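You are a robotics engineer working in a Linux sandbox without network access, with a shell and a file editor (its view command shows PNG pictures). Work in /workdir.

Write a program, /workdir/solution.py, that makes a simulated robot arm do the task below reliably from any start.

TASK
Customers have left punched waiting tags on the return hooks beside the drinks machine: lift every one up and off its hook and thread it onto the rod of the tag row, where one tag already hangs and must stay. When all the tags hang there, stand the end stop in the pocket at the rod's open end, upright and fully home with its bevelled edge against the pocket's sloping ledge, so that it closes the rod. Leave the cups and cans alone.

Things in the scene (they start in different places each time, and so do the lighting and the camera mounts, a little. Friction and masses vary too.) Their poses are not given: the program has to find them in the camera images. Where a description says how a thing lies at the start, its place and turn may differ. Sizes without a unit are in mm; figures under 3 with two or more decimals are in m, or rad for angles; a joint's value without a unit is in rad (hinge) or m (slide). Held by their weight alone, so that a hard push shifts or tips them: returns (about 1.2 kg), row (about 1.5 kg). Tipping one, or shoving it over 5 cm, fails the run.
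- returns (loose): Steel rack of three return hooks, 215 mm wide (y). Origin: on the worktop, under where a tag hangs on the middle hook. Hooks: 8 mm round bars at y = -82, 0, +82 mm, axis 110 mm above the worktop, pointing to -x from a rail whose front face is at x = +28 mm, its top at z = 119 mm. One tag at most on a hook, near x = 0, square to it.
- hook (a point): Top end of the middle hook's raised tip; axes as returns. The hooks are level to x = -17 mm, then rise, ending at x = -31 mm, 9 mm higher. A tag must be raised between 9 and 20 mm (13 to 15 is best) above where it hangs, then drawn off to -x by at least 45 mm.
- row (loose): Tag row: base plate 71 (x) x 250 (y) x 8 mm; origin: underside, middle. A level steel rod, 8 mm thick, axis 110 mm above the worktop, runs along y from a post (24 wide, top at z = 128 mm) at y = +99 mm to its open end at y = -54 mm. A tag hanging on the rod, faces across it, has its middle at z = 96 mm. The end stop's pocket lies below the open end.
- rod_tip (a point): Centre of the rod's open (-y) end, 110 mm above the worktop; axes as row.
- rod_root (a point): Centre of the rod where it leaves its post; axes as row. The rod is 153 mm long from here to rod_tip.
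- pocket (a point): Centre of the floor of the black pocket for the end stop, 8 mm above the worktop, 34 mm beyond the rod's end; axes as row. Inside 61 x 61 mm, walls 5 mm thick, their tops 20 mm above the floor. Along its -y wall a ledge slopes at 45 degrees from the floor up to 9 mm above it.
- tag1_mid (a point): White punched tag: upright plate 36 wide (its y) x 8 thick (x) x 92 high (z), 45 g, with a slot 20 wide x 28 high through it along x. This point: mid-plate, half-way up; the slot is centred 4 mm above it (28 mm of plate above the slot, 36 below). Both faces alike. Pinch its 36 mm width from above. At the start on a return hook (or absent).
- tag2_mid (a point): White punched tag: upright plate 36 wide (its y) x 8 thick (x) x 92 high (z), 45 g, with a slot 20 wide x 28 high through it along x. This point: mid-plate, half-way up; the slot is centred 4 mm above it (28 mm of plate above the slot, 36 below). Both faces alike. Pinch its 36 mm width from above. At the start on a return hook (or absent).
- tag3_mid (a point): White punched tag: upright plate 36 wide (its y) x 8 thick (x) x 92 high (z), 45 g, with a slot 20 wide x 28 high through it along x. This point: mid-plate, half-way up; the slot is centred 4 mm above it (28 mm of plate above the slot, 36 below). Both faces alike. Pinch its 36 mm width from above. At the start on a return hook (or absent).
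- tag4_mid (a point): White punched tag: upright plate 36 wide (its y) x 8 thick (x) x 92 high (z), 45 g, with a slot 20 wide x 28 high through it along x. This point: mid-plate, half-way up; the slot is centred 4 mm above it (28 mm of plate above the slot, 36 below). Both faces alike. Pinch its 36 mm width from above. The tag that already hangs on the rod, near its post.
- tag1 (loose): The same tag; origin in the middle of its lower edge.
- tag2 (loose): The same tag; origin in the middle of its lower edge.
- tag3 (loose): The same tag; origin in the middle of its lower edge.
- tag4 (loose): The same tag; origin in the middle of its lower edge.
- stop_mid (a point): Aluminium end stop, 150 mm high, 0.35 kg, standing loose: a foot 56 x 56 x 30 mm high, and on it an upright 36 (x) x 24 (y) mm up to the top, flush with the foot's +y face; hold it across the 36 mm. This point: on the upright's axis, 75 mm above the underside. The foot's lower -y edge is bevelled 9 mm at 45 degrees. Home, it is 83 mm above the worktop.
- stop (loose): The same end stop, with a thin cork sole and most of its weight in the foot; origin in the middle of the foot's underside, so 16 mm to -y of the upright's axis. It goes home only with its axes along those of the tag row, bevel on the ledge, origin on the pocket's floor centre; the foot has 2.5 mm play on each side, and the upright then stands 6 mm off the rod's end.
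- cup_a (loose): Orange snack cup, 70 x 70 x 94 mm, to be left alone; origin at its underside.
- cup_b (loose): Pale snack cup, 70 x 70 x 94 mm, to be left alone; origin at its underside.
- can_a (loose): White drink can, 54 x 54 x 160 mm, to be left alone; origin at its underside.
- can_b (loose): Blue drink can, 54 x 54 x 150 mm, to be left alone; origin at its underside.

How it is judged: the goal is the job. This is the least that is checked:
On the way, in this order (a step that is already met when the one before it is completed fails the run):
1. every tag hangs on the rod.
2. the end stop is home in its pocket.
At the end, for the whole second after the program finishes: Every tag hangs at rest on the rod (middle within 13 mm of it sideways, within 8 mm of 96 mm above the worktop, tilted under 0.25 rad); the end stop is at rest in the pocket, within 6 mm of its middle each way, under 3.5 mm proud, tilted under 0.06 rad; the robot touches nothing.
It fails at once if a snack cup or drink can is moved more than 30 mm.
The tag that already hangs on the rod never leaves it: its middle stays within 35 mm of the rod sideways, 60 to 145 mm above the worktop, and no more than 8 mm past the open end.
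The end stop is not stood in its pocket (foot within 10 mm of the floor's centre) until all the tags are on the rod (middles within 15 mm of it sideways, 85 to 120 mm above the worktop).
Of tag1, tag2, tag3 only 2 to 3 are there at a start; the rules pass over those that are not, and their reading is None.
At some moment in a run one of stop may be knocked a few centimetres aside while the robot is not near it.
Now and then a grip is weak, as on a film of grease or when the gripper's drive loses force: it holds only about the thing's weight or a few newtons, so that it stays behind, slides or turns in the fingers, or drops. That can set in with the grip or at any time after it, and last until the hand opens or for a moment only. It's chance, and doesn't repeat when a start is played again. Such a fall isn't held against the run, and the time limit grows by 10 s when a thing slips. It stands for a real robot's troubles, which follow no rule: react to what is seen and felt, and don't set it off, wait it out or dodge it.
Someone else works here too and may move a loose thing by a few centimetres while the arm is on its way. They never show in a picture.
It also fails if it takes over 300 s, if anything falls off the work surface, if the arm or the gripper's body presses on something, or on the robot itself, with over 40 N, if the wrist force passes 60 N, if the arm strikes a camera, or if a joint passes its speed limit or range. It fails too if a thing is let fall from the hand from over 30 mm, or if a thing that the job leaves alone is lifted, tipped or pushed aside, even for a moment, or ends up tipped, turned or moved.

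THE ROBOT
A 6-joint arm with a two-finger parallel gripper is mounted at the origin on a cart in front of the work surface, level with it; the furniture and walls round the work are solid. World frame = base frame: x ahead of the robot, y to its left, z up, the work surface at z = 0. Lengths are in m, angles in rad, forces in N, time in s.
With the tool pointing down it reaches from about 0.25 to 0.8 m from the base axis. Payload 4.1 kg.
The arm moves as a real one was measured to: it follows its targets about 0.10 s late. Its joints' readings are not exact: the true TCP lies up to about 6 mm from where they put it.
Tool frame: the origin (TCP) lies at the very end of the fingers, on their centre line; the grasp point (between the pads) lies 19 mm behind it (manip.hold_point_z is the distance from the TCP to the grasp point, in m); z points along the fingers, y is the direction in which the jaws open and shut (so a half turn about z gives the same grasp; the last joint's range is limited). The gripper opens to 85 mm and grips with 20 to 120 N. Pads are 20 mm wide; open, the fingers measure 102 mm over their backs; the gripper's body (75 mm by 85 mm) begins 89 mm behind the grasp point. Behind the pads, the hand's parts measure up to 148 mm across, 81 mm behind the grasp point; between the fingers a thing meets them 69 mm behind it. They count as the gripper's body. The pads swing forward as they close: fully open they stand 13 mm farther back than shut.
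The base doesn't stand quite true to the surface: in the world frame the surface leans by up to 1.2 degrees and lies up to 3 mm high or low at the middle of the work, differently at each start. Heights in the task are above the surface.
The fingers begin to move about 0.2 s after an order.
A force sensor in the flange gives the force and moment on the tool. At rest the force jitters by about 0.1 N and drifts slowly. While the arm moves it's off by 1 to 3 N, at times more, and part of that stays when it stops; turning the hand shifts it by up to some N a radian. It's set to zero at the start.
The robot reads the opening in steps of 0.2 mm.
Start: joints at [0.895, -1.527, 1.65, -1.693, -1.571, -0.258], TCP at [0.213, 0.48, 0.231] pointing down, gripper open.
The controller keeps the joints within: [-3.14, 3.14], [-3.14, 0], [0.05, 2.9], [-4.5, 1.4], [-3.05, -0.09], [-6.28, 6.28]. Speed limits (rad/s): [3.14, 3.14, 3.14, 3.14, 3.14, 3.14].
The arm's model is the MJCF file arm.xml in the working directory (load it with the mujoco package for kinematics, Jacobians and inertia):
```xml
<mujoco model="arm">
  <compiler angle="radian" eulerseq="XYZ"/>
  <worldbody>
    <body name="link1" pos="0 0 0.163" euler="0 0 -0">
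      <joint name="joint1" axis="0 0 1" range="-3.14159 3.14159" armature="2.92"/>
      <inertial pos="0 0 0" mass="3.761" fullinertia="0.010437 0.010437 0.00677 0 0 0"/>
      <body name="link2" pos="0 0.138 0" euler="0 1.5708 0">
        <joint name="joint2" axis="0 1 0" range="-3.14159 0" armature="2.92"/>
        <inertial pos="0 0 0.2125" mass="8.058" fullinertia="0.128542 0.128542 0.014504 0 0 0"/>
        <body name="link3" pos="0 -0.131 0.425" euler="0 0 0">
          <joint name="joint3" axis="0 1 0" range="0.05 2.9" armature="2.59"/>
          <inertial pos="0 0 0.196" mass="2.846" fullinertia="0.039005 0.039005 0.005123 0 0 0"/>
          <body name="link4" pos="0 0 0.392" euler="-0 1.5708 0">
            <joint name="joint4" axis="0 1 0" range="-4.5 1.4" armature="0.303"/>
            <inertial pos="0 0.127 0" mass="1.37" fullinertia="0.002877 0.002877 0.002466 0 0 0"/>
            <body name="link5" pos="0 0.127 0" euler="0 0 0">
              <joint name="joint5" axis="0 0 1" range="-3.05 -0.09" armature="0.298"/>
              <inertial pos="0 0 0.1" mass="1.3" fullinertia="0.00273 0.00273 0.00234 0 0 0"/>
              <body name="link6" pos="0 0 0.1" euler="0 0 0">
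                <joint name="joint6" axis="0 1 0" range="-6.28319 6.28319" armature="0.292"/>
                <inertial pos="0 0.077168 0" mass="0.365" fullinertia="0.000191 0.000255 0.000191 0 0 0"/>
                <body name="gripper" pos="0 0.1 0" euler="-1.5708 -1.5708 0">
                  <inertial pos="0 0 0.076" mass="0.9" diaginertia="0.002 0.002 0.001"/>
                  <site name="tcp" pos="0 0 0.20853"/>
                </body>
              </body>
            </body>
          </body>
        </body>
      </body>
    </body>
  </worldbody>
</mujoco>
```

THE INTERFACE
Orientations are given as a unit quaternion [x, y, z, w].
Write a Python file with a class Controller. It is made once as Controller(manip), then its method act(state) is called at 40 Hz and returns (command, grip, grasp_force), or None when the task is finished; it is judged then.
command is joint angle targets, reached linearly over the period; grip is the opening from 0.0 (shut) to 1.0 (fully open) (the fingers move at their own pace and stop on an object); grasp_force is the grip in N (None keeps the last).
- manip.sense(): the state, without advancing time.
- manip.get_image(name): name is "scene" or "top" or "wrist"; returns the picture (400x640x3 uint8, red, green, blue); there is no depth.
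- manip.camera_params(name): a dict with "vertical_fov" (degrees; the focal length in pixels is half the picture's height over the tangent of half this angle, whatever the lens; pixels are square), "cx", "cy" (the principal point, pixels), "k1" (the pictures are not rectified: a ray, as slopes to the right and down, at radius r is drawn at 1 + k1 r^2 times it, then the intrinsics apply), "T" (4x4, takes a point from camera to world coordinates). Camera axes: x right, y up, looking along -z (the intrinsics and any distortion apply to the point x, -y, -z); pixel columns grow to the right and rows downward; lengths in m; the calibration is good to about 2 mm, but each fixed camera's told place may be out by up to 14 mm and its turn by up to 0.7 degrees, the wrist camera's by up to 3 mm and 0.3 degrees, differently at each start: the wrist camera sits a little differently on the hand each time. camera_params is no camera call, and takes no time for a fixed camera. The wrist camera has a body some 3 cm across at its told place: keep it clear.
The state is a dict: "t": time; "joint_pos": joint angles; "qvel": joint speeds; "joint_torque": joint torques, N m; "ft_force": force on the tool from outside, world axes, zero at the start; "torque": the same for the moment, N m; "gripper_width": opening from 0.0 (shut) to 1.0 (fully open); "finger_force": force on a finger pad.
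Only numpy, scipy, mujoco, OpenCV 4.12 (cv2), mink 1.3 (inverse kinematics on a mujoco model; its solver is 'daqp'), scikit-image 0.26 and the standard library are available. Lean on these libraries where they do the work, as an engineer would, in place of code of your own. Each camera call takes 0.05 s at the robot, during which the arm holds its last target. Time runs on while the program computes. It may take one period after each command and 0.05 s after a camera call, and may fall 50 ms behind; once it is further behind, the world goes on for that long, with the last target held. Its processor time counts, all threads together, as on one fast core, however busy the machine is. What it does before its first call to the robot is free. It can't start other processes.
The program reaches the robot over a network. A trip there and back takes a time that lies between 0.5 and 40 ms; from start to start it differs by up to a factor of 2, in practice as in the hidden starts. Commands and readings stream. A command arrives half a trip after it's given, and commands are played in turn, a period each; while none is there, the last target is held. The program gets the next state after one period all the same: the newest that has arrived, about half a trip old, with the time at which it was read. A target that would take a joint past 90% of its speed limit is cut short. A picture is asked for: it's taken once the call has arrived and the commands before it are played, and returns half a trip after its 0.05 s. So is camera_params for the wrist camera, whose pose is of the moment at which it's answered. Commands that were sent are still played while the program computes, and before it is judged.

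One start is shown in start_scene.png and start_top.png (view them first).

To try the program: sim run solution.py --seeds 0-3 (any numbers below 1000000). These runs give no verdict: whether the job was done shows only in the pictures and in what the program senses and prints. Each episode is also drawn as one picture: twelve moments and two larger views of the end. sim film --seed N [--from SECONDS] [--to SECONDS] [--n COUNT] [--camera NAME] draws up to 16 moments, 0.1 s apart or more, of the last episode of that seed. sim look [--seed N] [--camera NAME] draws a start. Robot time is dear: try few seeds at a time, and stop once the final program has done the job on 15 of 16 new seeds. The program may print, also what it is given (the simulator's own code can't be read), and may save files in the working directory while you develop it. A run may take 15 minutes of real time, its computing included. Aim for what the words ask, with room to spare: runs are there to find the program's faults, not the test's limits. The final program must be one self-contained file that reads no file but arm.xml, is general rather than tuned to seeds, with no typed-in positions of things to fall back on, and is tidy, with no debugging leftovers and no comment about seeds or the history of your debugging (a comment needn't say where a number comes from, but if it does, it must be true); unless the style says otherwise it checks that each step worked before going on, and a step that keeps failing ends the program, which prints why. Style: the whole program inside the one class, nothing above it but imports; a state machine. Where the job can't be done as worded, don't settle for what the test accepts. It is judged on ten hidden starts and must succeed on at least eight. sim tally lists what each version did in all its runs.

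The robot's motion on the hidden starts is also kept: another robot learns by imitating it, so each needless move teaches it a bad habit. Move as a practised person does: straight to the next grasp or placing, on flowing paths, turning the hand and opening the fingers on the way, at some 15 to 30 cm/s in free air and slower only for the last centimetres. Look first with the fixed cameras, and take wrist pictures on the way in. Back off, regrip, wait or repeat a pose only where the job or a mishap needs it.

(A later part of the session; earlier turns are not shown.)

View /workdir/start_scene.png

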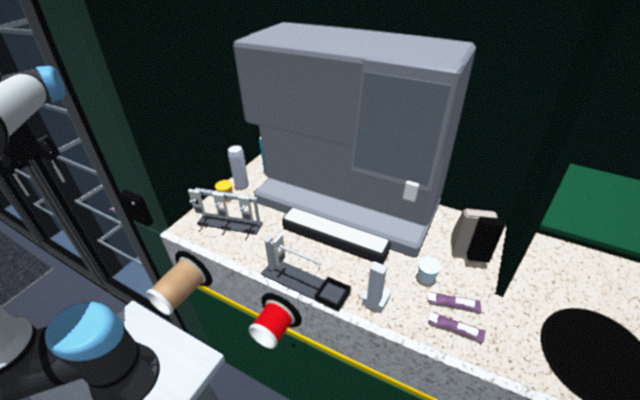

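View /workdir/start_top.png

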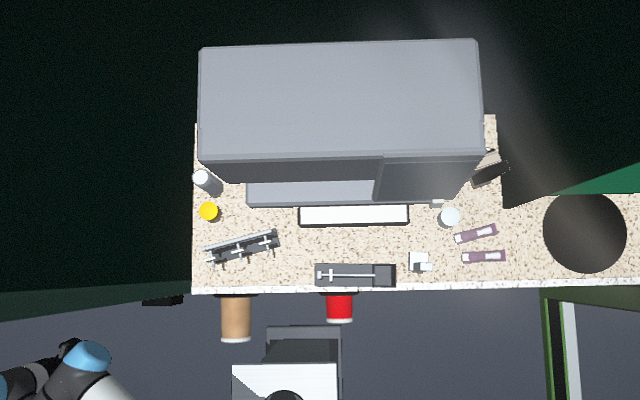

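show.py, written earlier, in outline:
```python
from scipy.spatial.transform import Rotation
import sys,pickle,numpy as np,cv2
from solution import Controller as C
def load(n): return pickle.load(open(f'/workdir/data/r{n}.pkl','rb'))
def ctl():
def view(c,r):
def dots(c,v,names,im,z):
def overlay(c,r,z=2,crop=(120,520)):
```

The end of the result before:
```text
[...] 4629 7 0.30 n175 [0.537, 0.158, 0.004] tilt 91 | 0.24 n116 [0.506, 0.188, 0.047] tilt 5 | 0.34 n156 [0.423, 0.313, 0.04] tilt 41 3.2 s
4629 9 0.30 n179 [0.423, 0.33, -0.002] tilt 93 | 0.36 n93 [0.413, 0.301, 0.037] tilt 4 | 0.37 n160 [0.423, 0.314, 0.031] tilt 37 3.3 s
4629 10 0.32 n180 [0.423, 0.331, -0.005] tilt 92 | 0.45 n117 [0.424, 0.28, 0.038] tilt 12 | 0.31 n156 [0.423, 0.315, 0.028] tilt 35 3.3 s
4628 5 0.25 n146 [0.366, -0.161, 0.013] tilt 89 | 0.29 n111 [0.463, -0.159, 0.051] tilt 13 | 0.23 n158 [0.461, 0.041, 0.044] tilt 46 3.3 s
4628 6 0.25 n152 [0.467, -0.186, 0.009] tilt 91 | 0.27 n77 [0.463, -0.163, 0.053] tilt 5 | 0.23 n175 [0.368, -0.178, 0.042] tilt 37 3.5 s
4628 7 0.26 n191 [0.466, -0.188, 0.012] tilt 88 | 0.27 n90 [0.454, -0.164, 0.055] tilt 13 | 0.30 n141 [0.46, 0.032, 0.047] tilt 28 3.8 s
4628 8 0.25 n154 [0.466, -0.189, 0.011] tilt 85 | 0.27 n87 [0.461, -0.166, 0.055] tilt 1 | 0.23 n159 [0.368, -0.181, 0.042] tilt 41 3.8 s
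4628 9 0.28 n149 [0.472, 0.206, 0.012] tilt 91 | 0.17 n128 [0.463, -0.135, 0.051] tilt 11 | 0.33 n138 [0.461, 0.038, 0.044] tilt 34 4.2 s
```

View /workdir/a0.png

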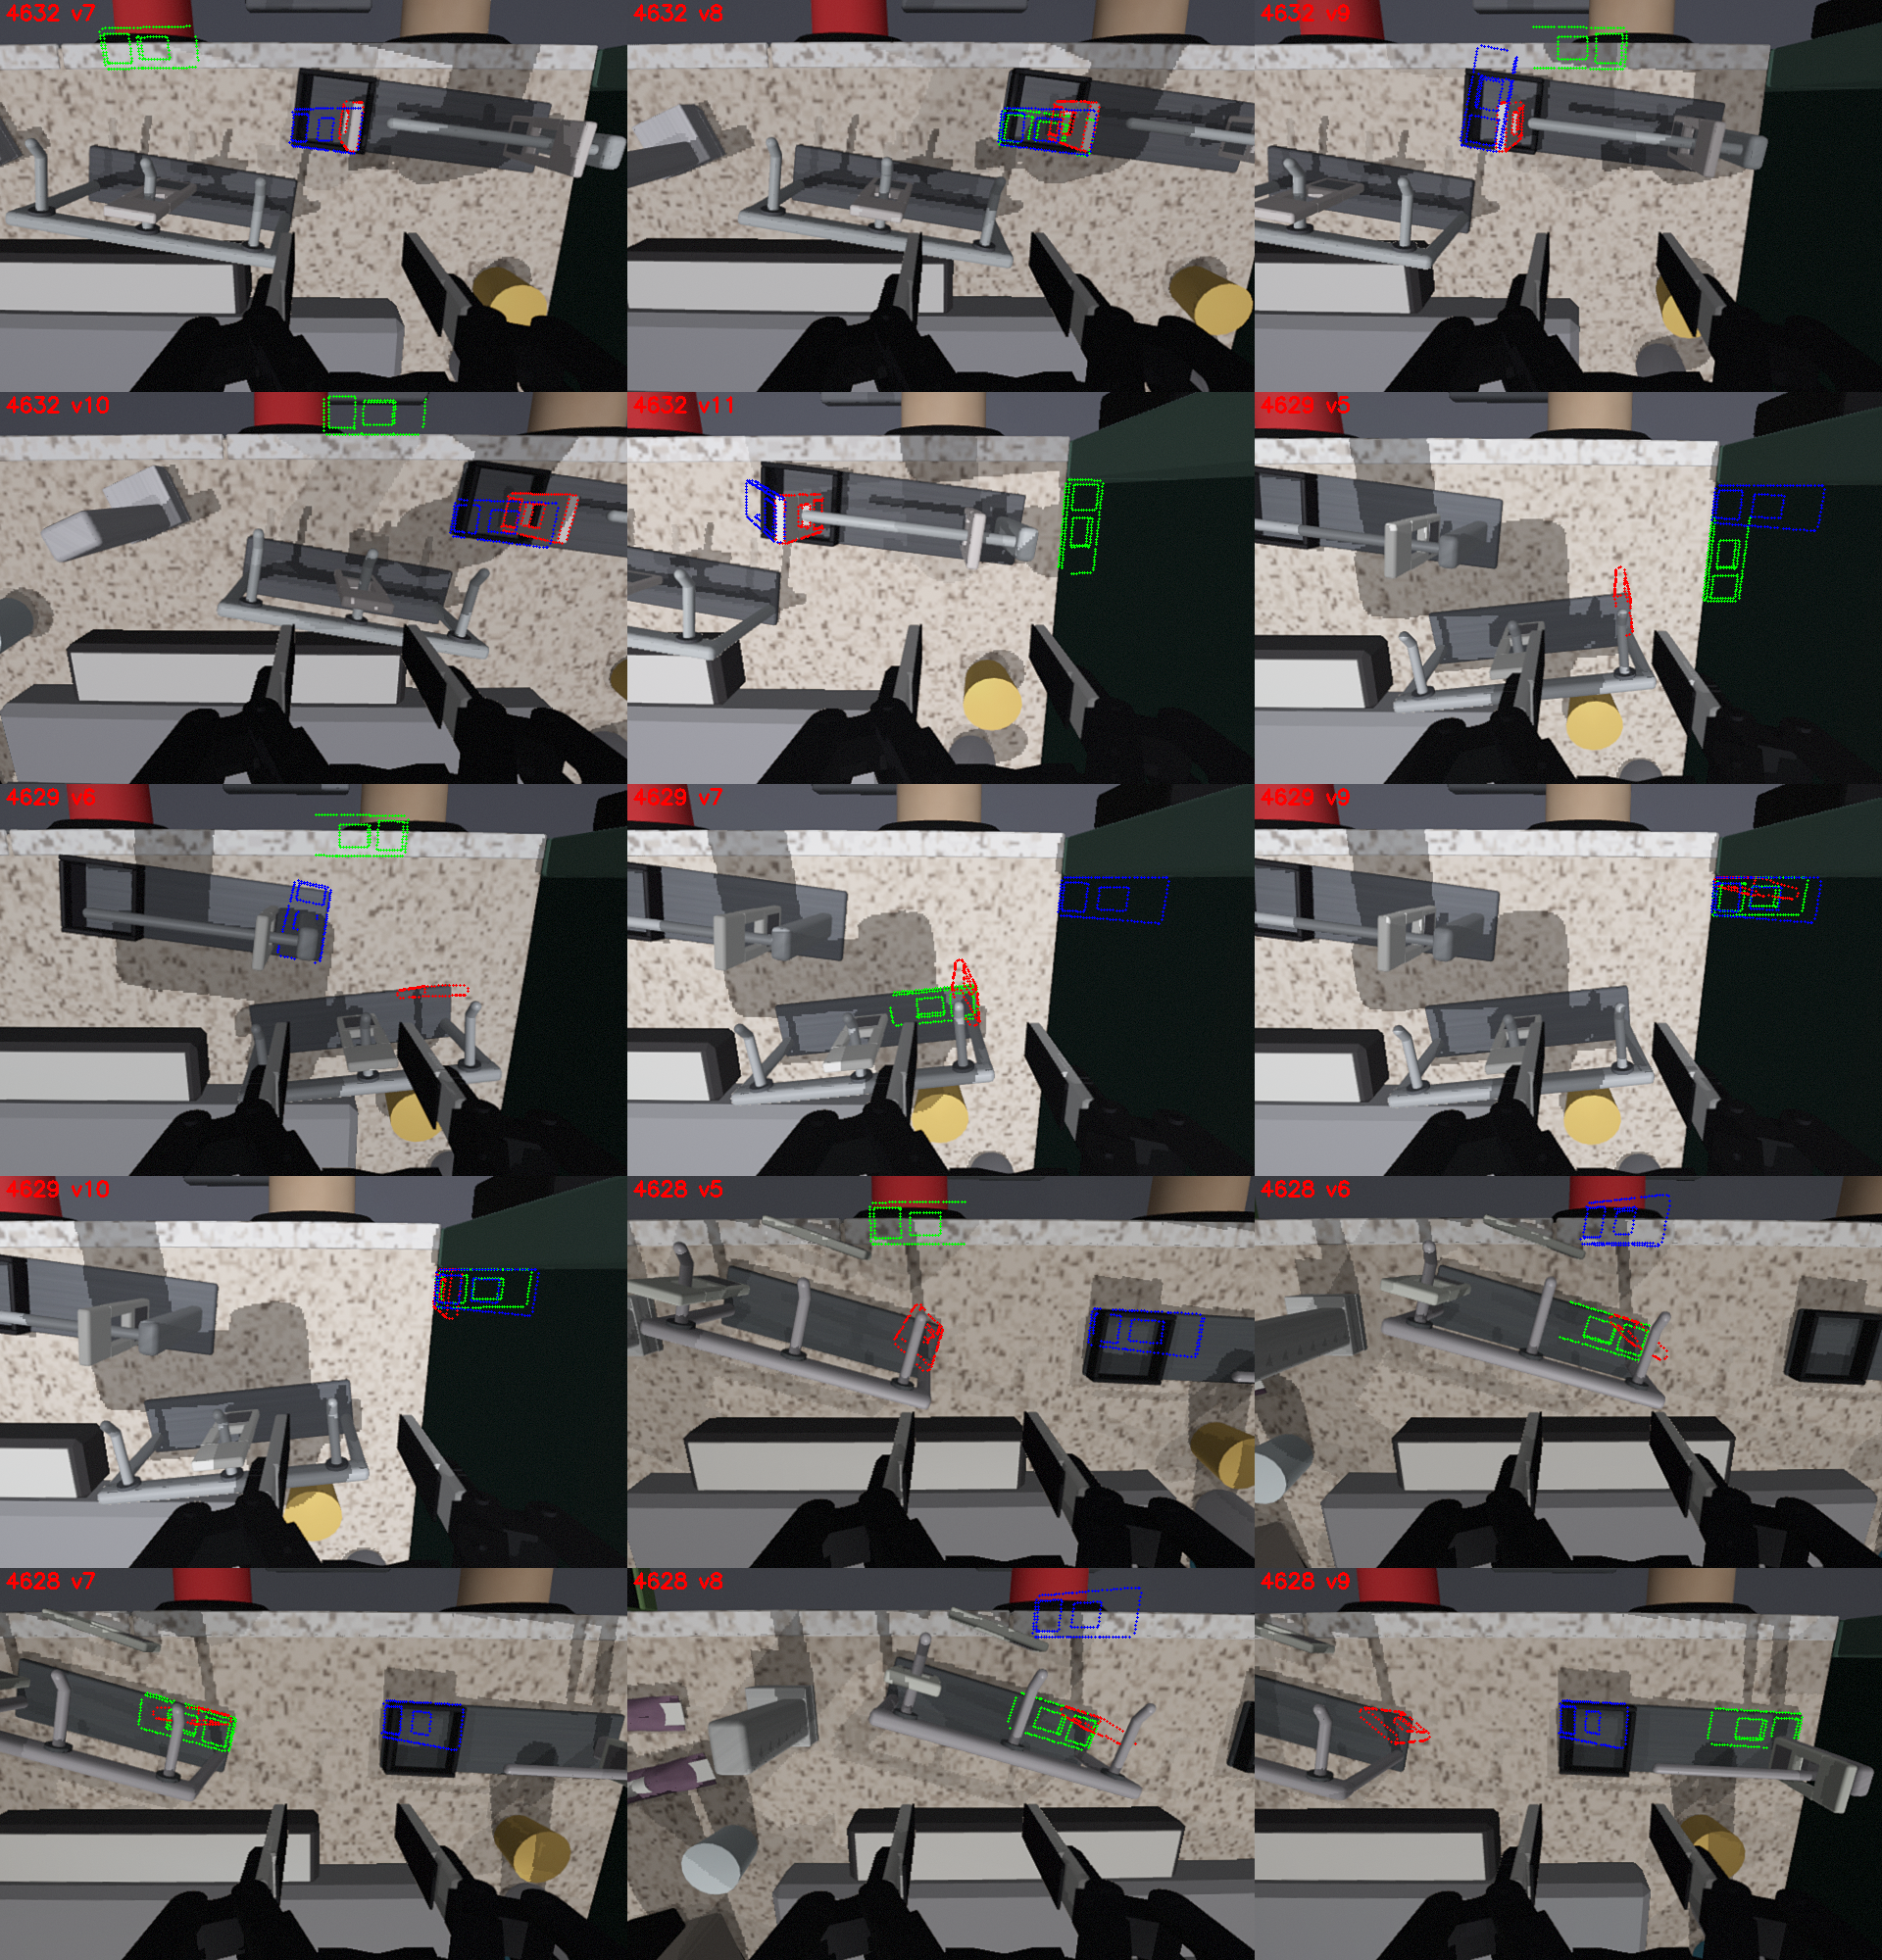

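```bash
cd /workdir && cat > inj_mix.py <<'E'

class _Mix(Controller):
    """Development only: injected faults, each once."""
    def once(s, key):
        if not hasattr(s, 'done'): s.done = set(); s.until = 0; s.since = (None, 0)
        job = 'stop' if s.subject == 'stop' else len(s.threaded)
        if (job, key) in PLAN and (job, key) not in s.done:
            s.done.add((job, key)); s.say('INJECT', job, key); print('inject', job, key, s.state['t']); return True
        return False
    def inject(s, st, out):
        s.once(None)
        if s.since[0] is not s.routine: s.since = (s.routine, st['t'])
        job = 'stop' if s.subject == 'stop' else len(s.threaded); dt = st['t'] - s.since[1]
        for j, key in PLAN:
            if j == job and key[0] == 'drop' and key[1] == s.name and dt > key[2] and s.held and s.once(key): s.until = st['t'] + 0.2
        return (out[0], 0.45, out[2]) if st['t'] < s.until else out
    def offered(s, along, lift):
        P = super().offered(along, lift)
        if lift == 0.003 and s.once(('crooked',)): return P @ s.frame((0, 0.0052, 0))
        return P
    def track(s, name, view, close=False):
        if not close and s.once(('blind', name)): return False
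        ok = super().track(name, view, close)
        if close and s.once(('offset', s.name)): s.shift([name], s.poses[name] @ s.frame((0.012 if s.name == 'thread' else 0.007, 0, 0)))
        return ok
    def check_hooks(s, view):
        super().check_hooks(view)
        if s.subject in s.riders['returns'] and s.once(('offset', 'grasp')): s.poses[s.subject] = s.poses[s.subject] @ s.frame((0, 0.018, 0))
Controller = _Mix
E
cat > mix.sh <<'E'
#!/bin/bash
# usage: mix.sh seed "PLAN"
cd /workdir; (cat solution.py devtail.py inj_mix.py; echo "PLAN = $2") > dev$1.py; sim run dev$1.py --seeds $1 | tee -a runs.log; rm dev$1.py
E
chmod +x mix.sh
./mix.sh 28 "[(0,('drop','thread',0.25)),(1,('crooked',)),('stop',('drop','bring_stop',0.3))]" > o1 &
./mix.sh 29 "[(0,('offset','thread')),(1,('drop','bring_tag',2.2)),('stop',('offset','seat_stop'))]" > o2 &
./mix.sh 30 "[(0,('offset','grasp')),(1,('drop','unhook',0.1)),('stop',('drop','seat_stop',0.1))]" > o3 &
./mix.sh 31 "[(0,('blind','returns')),(1,('blind','row')),('stop',('blind','stop'))]" > o4 &
wait; cat o1 o2 o3 o4
```

```text
seed 28: stopped at 23.53 s: the force at the wrist passed 60 N (23.53 s, 0.61 s of it while the program computed)
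  peaks (forces smoothed over 0.04 s; joint_speed as a share of its limit): {'wrist_N': 61.09, 'joint_speed': 0.73}
  printed:
    inject 0 ('drop', 'thread', 0.25) 8.7083
    9.3 s, middle tag: the grip weakened
    inject 1 ('crooked',) 19.025
    20.6 s, left tag: it hangs askew or short of its place
    23.0 s, left tag: it bumped into something
seed 28 drawn, picture: /workdir/pics/film_47_28.png
1 run
seed 29: ran (46.75 s, 1.84 s of it while the program computed)
  peaks (forces smoothed over 0.04 s; joint_speed as a share of its limit): {'wrist_N': 19.24, 'joint_speed': 0.73}
  printed:
    inject 0 ('offset', 'thread') 8.2583
    9.1 s, middle tag: it bumped into something
    inject 1 ('drop', 'bring_tag', 2.2) 16.8167
    17.6 s, right tag: it fell from the fingers
    inject stop ('offset', 'seat_stop') 37.1917
    39.9 s, stop: it caught on the pocket
    42.3 s, stop: it caught on the pocket
    Done at 45.2 s: 2 tags threaded and the stop is home.
    saved /workdir/data/r4934.pkl
seed 29 drawn, picture: /workdir/pics/film_46_29.png
1 run
seed 30: ran (29.03 s, 17.26 s of it while the program computed)
  peaks (forces smoothed over 0.04 s; joint_speed as a share of its limit): {'wrist_N': 22.05, 'joint_speed': 0.75}
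  printed:
    inject 0 ('offset', 'grasp') 3.0
    4.0 s, left tag: it bumped into something
    4.7 s, left tag: it has left its hook
    5.7 s, left tag: it cannot be found
    10.2 s, left tag: it cannot be found
    14.5 s, left tag: it cannot be found
    19.2 s, left tag: it cannot be found
    Giving up after 5 times, left tag: it cannot be found
    saved /workdir/data/r4935.pkl
seed 30 drawn, picture: /workdir/pics/film_44_30.png
1 run
seed 31: ran (48.72 s, 1.08 s of it while the program computed)
  peaks (forces smoothed over 0.04 s; joint_speed as a share of its limit): {'wrist_N': 11.11, 'joint_speed': 0.77}; upsets: ['stop was moved 18 mm at 27.1 s']
  printed:
    inject 0 ('blind', 'returns') 3.4083
    3.4 s, left tag: the rack is not in sight
    inject 1 ('blind', 'row') 18.55
    18.6 s, middle tag: the row is not in sight
    inject stop ('blind', 'stop') 35.475
    35.5 s, stop: it is not in sight
    Done at 47.1 s: 3 tags threaded and the stop is home.
    saved /workdir/data/r4937.pkl
seed 31 drawn, picture: /workdir/pics/film_45_31.png
1 run
```

```bash
cd /workdir && python3 show.py 4934; python3 show.py 4935; sim film --seed 28 --from 20.4 --to 23.5 --n 16 --camera wrist; python3 show.py 4935 3 4 5
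```

View /workdir/a0.png

```text
0.02 >> survey None
0.04    v0 row score 0.75 world [437.4 -177.6 -0.1] [-2.2 0.0 -0.0] 55 ms
0.04    v0 returns score 0.72 world [475.7 110.2 -0.2] [2.0 -0.0 -0.0] 44 ms
0.04    v0 stop score 0.53 world [404.5 -487.3 -0.0] [83.7 0.0 0.0] 104 ms
0.04    v1 returns score 0.76 world [475.9 110.5 -5.0] [2.0 -0.1 -0.6] 12 ms
0.04    v1 left tag score 0.41 returns [-6.9 82.9 96.0] [0.9 0.1 0.1] 4 ms
0.04    v1 middle tag score 0.82 returns [4.8 0.2 96.0] [0.1 0.0 0.1] 8 ms
0.04    v1 right tag score 0.73 returns [-0.6 -80.2 96.0] [-0.1 0.7 0.2] 4 ms
0.04    v1 returns score 0.62 world [499.1 103.0 -5.1] [1.8 -0.4 -0.6] 19 ms
0.04    v1 left tag score 0.16 returns [-0.9 83.7 96.3] [0.9 0.3 -0.3] 4 ms
0.04    v1 middle tag score 0.40 returns [1.8 -1.4 95.8] [-0.0 0.2 0.5] 8 ms
0.04    v1 right tag score 0.39 returns [-1.9 -82.5 95.9] [-0.8 -0.1 0.4] 4 ms
0.52    v2 left finger score 0.56 hand [-0.7 41.9 14.0] [0.0 0.0 -180.0] 10 ms
1.69 >> reach_tag middle tag
3.23    v3 returns score 0.50 world [483.7 108.7 -3.2] [1.7 -0.9 -1.1] 38 ms
3.23    v3 left tag score 0.13 returns [2.5 83.0 96.0] [1.3 -0.5 -0.3] 11 ms
3.23    v3 middle tag score 0.53 returns [4.6 0.0 96.4] [0.2 0.1 -0.2] 4 ms
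3.23    v3 right tag score 0.60 returns [-0.1 -82.6 96.0] [-0.1 0.1 -0.7] 4 ms
3.23 >> grasp middle tag
4.32 >> unhook middle tag
4.75    v4 middle tag score 0.53 hand [0.9 -0.1 -2.8] [-179.8 -0.3 -0.2] 4 ms
4.75    v4 middle tag score 0.53 hand [1.3 0.0 -2.1] [179.8 -0.3 -0.2] 20 ms
5.20 >> bring_tag middle tag
7.26    v5 row score 0.70 world [437.8 -181.0 1.4] [-2.9 0.0 -1.7] 36 ms
7.26    v5 middle tag score 0.58 hand [0.9 0.1 -2.3] [179.9 -0.1 -0.1] 5 ms
7.26    v5 middle tag score 0.61 hand [0.0 -0.1 -4.6] [-179.8 0.6 -0.2] 27 ms
8.14 >> thread middle tag
8.26    v6 row score 0.74 world [438.1 -179.6 0.9] [-2.7 0.1 -1.7] 11 ms
8.26 INJECT 0 ('offset', 'thread')
8.26    v6 middle tag score 0.55 hand [0.5 -0.1 -3.7] [-179.5 0.3 -0.1] 4 ms
8.26    v6 middle tag score 0.55 hand [0.5 -0.1 -3.7] [-179.5 0.3 -0.1] 20 ms
8.76 >> bumped middle tag
9.13 >> thread middle tag
9.24    v7 row score 0.22 world [443.6 -165.2 2.1] [-2.9 0.1 -1.9] 12 ms
9.24    v7 row score 0.69 world [438.9 -165.2 1.1] [-2.6 0.0 -1.9] 40 ms
9.24    v7 middle tag score 0.57 hand [0.1 -0.1 -4.3] [-179.6 0.4 -0.0] 4 ms
9.24    v7 middle tag score 0.57 hand [-0.1 -0.2 -5.0] [-179.5 0.5 -0.0] 24 ms
10.41 >> release_tag middle tag
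10.87    v8 middle tag score 0.38 row [0.7 38.0 96.4] [-90.1 0.7 2.0] 12 ms
11.29 >> reach_tag right tag
12.71    v9 returns score 0.57 world [481.6 109.3 -2.7] [2.1 -0.9 -1.5] 42 ms
12.71    v9 left tag score 0.24 returns [16.2 82.5 96.0] [-1.2 0.3 0.1] 10 ms
12.71    v9 right tag score 0.54 returns [0.0 -82.0 95.9] [0.1 -0.0 0.1] 10 ms
12.71 >> grasp right tag
13.74 >> unhook right tag
14.18    v10 right tag score 0.53 hand [0.2 0.1 -3.1] [179.9 -0.2 0.0] 5 ms
14.18    v10 right tag score 0.53 hand [0.2 0.1 -3.1] [179.9 -0.2 0.0] 25 ms
14.60 >> bring_tag right tag
16.28    v11 row score 0.72 world [438.8 -166.8 -0.3] [-2.9 0.0 -2.3] 36 ms
16.28    v11 right tag score 0.60 hand [0.2 0.1 -2.7] [179.7 -0.1 -0.1] 4 ms
16.28    v11 right tag score 0.59 hand [-0.3 0.0 -4.0] [179.9 0.2 -0.1] 24 ms
16.82 INJECT 1 ('drop', 'bring_tag', 2.2)
17.17 >> thread right tag
17.28    v12 row score 0.68 world [438.7 -165.3 -0.0] [-2.6 0.2 -2.3] 12 ms
17.28    v12 right tag score 0.12 hand [-1.6 0.2 -1.9] [-180.0 -0.4 -0.2] 4 ms
17.28    v12 right tag score 0.19 hand [0.7 1.3 -23.2] [179.8 2.1 0.2] 24 ms
17.28    v12 right tag score 0.35 hand [-12.8 0.3 -29.8] [179.5 -24.9 0.2] 91 ms
17.43 >> lost_hold right tag
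17.62 >> let_go right tag
18.50 >> find_tag right tag
20.26    v13 row score 0.77 world [438.9 -164.8 2.1] [-2.6 0.0 -2.1] 34 ms
20.26    v13 right tag score 0.17 row [-66.3 -79.8 6.1] [-34.0 -86.4 131.8] 746 ms
20.26    v13 right tag score 0.57 row [0.6 -75.3 53.8] [91.1 -0.5 0.1] 171 ms
20.26 >> pick_up right tag
22.67    v14 right tag score 0.59 row [0.7 -75.2 55.7] [90.8 -0.9 -0.0] 27 ms
23.43    v15 right tag score 0.57 row [0.8 -74.3 54.5] [90.7 -1.5 -0.1] 20 ms
27.32    v16 right tag score 0.59 hand [0.4 0.1 -14.8] [-179.8 -0.7 -0.2] 4 ms
27.32    v16 right tag score 0.59 hand [-0.4 -0.1 -17.0] [-179.5 -0.2 -0.2] 22 ms
27.32 >> bring_tag right tag
29.82    v17 row score 0.69 world [438.6 -165.5 -0.1] [-2.9 0.1 -2.1] 36 ms
29.82    v17 right tag score 0.62 hand [-0.0 0.1 -15.7] [-179.8 -0.4 -0.3] 4 ms
29.82    v17 right tag score 0.62 hand [-0.0 0.1 -15.7] [-179.8 -0.4 -0.3] 24 ms
30.71 >> thread right tag
30.82    v18 row score 0.75 world [438.9 -165.2 -0.1] [-2.6 0.1 -2.1] 15 ms
30.82    v18 right tag score 0.55 hand [0.0 -0.0 -15.8] [-179.5 -0.3 -0.3] 4 ms
30.82    v18 right tag score 0.56 hand [-0.7 -0.2 -17.6] [-179.1 0.1 -0.3] 27 ms
31.60 >> release_tag right tag
32.06    v19 right tag score 0.50 row [0.5 11.4 96.6] [-89.8 0.8 -0.0] 8 ms
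32.43 >> reach_stop stop
34.12    v20 stop score 0.42 world [402.6 -489.6 6.0] [86.7 1.4 -0.0] 28 ms
34.12 >> grasp stop
35.14 >> lift_stop stop
35.63    v21 stop score 0.47 hand [-16.0 -0.3 -101.6] [-89.8 -0.3 1.1] 4 ms
35.63    v21 stop score 0.53 hand [-15.3 -0.1 -99.3] [-89.9 -0.2 1.6] 16 ms
35.63 >> bring_stop stop
37.03 >> seat_stop stop
37.19    v22 row score 0.76 world [438.9 -165.4 0.1] [-2.7 0.1 -2.1] 12 ms
37.19 INJECT stop ('offset', 'seat_stop')
37.19    v22 stop score 0.31 hand [-15.2 -0.2 -99.9] [-89.8 -0.1 1.8] 4 ms
37.19    v22 stop score 0.31 hand [-15.2 -0.2 -99.9] [-89.8 -0.1 1.8] 20 ms
37.19    v22 stop score 0.37 hand [-71.7 -0.6 -85.2] [-90.0 -0.2 -27.7] 92 ms
39.91 >> seat_stop stop
40.07    v23 row score 0.53 world [440.6 -148.8 0.5] [-1.8 0.1 -2.0] 12 ms
40.07    v23 stop score 0.34 hand [-71.8 -0.7 -85.3] [-89.9 -0.1 -27.6] 4 ms
40.07    v23 stop score 0.33 hand [-75.1 -0.8 -89.7] [-89.9 -0.1 -28.2] 16 ms
40.07    v23 stop score 0.71 hand [-19.8 -0.3 -97.7] [-89.6 -0.3 -0.5] 87 ms
42.33 >> seat_stop stop
42.49    v24 row score 0.74 world [440.9 -150.9 0.2] [-1.9 0.1 -2.0] 12 ms
42.49    v24 stop score 0.62 hand [-18.3 -0.3 -97.4] [-89.3 -0.3 0.0] 4 ms
42.49    v24 stop score 0.62 hand [-18.1 -0.1 -99.3] [-89.4 -0.1 0.6] 24 ms
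44.07 >> release_stop stop
44.50    v25 row score 0.73 world [441.1 -150.8 0.2] [-1.9 0.2 -2.0] 4 ms
44.50    v25 stop score 0.63 world [437.7 -239.0 13.7] [-1.7 -0.0 -2.0] 4 ms
44.50 >> finish stop
0.02 >> survey None
0.04    v0 row score 0.75 world [462.6 -235.1 -0.3] [-8.9 -0.0 0.0] 55 ms
0.04    v0 returns score 0.68 world [450.1 27.4 -0.2] [-9.5 -0.1 -0.0] 44 ms
0.04    v0 stop score 0.73 world [441.9 -456.4 -0.0] [2.7 -0.0 0.0] 45 ms
0.04    v1 returns score 0.71 world [450.8 27.4 -4.0] [-9.6 -0.9 -0.2] 12 ms
0.04    v1 left tag score 0.42 returns [1.6 82.1 96.0] [1.3 -0.1 -0.2] 5 ms
0.04    v1 middle tag score 0.45 returns [0.3 -0.2 96.0] [0.7 -0.3 -0.1] 3 ms
0.04    v1 right tag score 0.86 returns [3.8 -81.7 96.0] [0.1 -0.1 -0.1] 8 ms
0.04    v1 returns score 0.60 world [472.6 37.5 -7.7] [-10.2 -1.0 -0.3] 22 ms
0.04    v1 left tag score 0.45 returns [1.4 81.6 95.9] [-2.0 -0.2 0.2] 4 ms
0.04    v1 middle tag score 0.40 returns [-1.5 -1.6 95.8] [-2.3 -0.0 0.1] 8 ms
0.04    v1 right tag score 0.37 returns [2.3 -83.0 95.9] [-1.6 -0.1 0.0] 4 ms
0.47    v2 left finger score 0.56 hand [-0.9 42.1 14.8] [-0.0 0.0 -180.0] 8 ms
1.52 >> reach_tag left tag
3.00    v3 returns score 0.53 world [463.4 31.7 -5.9] [-9.8 -1.7 -0.7] 42 ms
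3.00    v3 left tag score 0.60 returns [1.8 82.4 96.0] [0.1 0.1 0.1] 8 ms
3.00    v3 middle tag score 0.57 returns [-0.4 0.0 96.1] [-0.9 0.1 -0.4] 8 ms
3.00    v3 right tag score 0.59 returns [3.5 -82.3 96.2] [-0.6 0.2 -0.7] 11 ms
3.00 INJECT 0 ('offset', 'grasp')
3.00 >> grasp left tag
3.66 >> bumped left tag
4.03 >> let_go left tag
4.33 >> reach_tag left tag
4.72    v4 returns score 0.51 world [462.6 51.5 -6.7] [-14.6 -1.9 -0.7] 47 ms
4.72    v4 left tag score 0.21 returns [5.5 81.6 96.1] [-2.0 0.6 1.3] 8 ms
4.72    v4 middle tag score 0.11 returns [-2.1 -0.7 96.0] [1.7 0.1 -0.1] 8 ms
4.72    v4 right tag score 0.10 returns [-0.3 -84.5 96.0] [-0.3 -0.1 -0.0] 9 ms
4.72 >> find_tag left tag
5.67    v5 returns score 0.59 world [462.1 52.2 -5.3] [-14.7 -1.7 -0.6] 42 ms
5.67    v5 left tag score 0.23 row [-54.6 218.2 8.4] [69.4 -85.7 14.1] 866 ms
5.67    v5 left tag score 0.30 row [-51.3 361.5 50.6] [-44.4 -10.6 -1.9] 199 ms
5.67    v5 left tag score 0.24 row [-55.5 225.5 23.2] [-72.8 -66.9 161.8] 2896 ms
5.67 >> find_tag left tag
10.25    v6 returns score 0.60 world [461.7 52.2 -6.3] [-14.8 -1.5 -0.9] 32 ms
10.25    v6 left tag score 0.27 row [-56.3 202.5 5.1] [176.6 -86.9 87.6] 671 ms
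10.25    v6 left tag score 0.28 row [-51.4 327.3 50.2] [34.5 -4.0 -2.2] 179 ms
10.25    v6 left tag score 0.35 row [-58.3 210.3 35.3] [57.7 -38.6 13.6] 2436 ms
10.25 >> find_tag left tag
14.47    v7 returns score 0.60 world [462.1 52.1 -4.7] [-14.6 -1.7 -0.7] 35 ms
14.47    v7 left tag score 0.23 row [-165.6 352.0 10.2] [18.3 -85.1 80.7] 690 ms
14.47    v7 left tag score 0.21 row [-44.4 372.8 50.3] [173.8 -13.9 5.2] 171 ms
14.47    v7 left tag score 0.26 row [-50.0 323.8 40.7] [64.1 -42.4 7.1] 2602 ms
14.47 >> find_tag left tag
19.18    v8 row score 0.62 world [471.8 -232.3 0.4] [-9.1 -0.7 -0.7] 43 ms
19.18    v8 returns score 0.66 world [461.5 52.7 -6.3] [-14.8 -1.6 -0.8] 40 ms
19.18    v8 left tag score 0.26 row [-112.8 29.2 0.5] [-9.6 -86.5 107.9] 801 ms
19.18    v8 left tag score 0.38 row [-53.1 324.5 51.5] [12.0 -0.7 -4.8] 168 ms
19.18    v8 left tag score 0.25 row [-20.3 75.3 21.1] [57.5 -66.1 27.4] 2658 ms
19.18 >> find_tag left tag
24.13    v9 returns score 0.59 world [462.1 52.1 -4.7] [-14.7 -1.7 -0.7] 40 ms
24.13    v9 left tag score 0.22 row [-14.7 337.5 5.1] [-102.5 -87.8 -176.1] 700 ms
24.13    v9 left tag score 0.23 row [-43.0 373.2 51.3] [175.8 3.7 2.2] 172 ms
24.13    v9 left tag score 0.25 row [-136.5 526.2 41.9] [-77.8 -34.0 -4.4] 2547 ms
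picture: /workdir/pics/part_1_28.png
```

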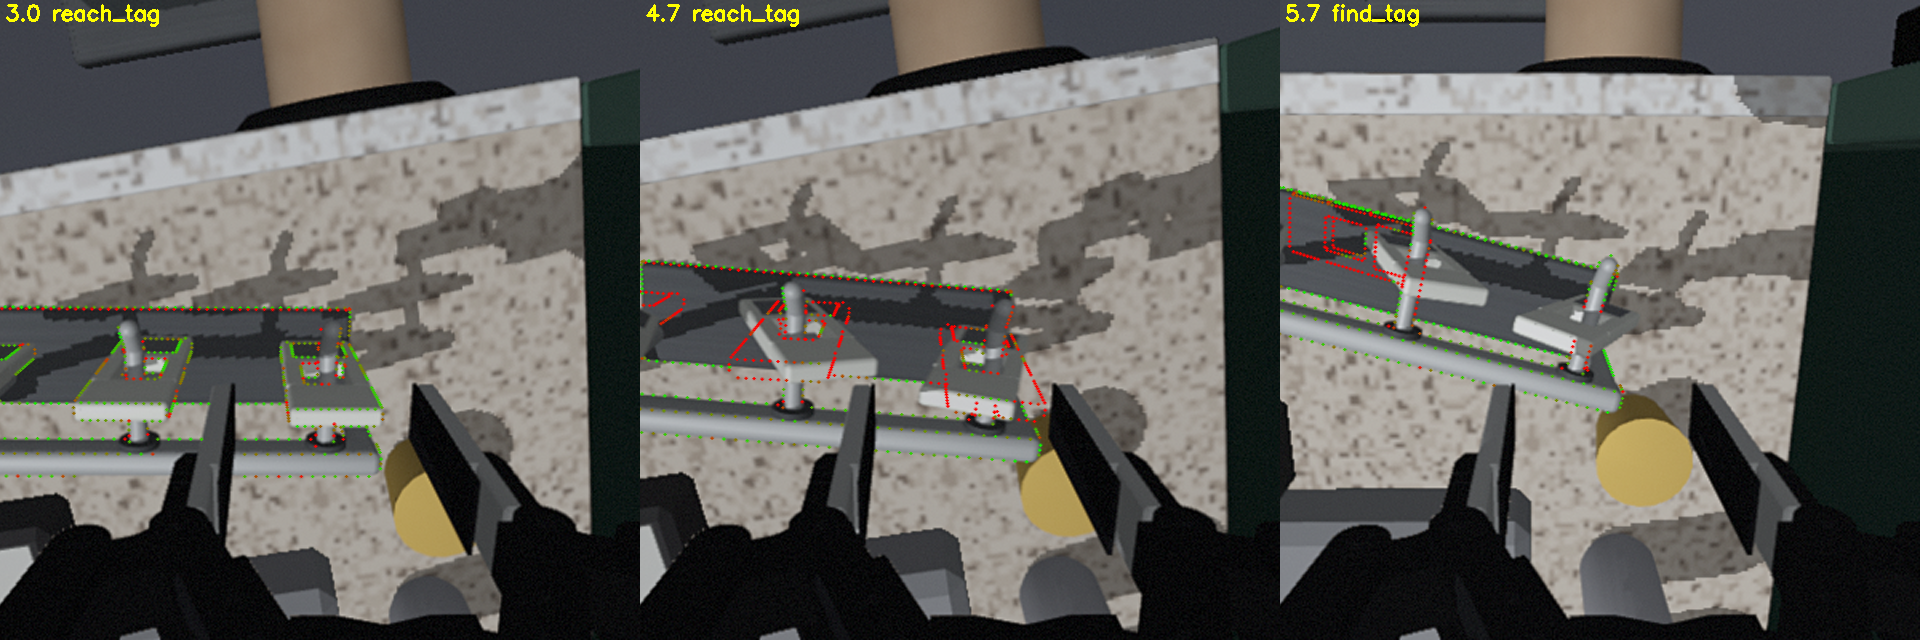

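View /workdir/pics/part_1_28.png

```bash
cd /workdir && cat > t17.py <<'E'
from show import *
c=ctl(); D=load(4934); ims=[]
for i,k in ((21,None),(22,2),(24,None)):
    r=dict(D['views'][i]); r['fits']=r['fits'][:k]; ims.append(overlay(c,r,1.6,(150,550)))
D=load(4935)
for i in (6,7,9):
    r=dict(D['views'][i]); r['fits']=[]; ims.append(overlay(c,r,1.6,(100,500)))
sheet(ims,3,'a0.png')
E
python3 t17.py
```

View /workdir/a0.png

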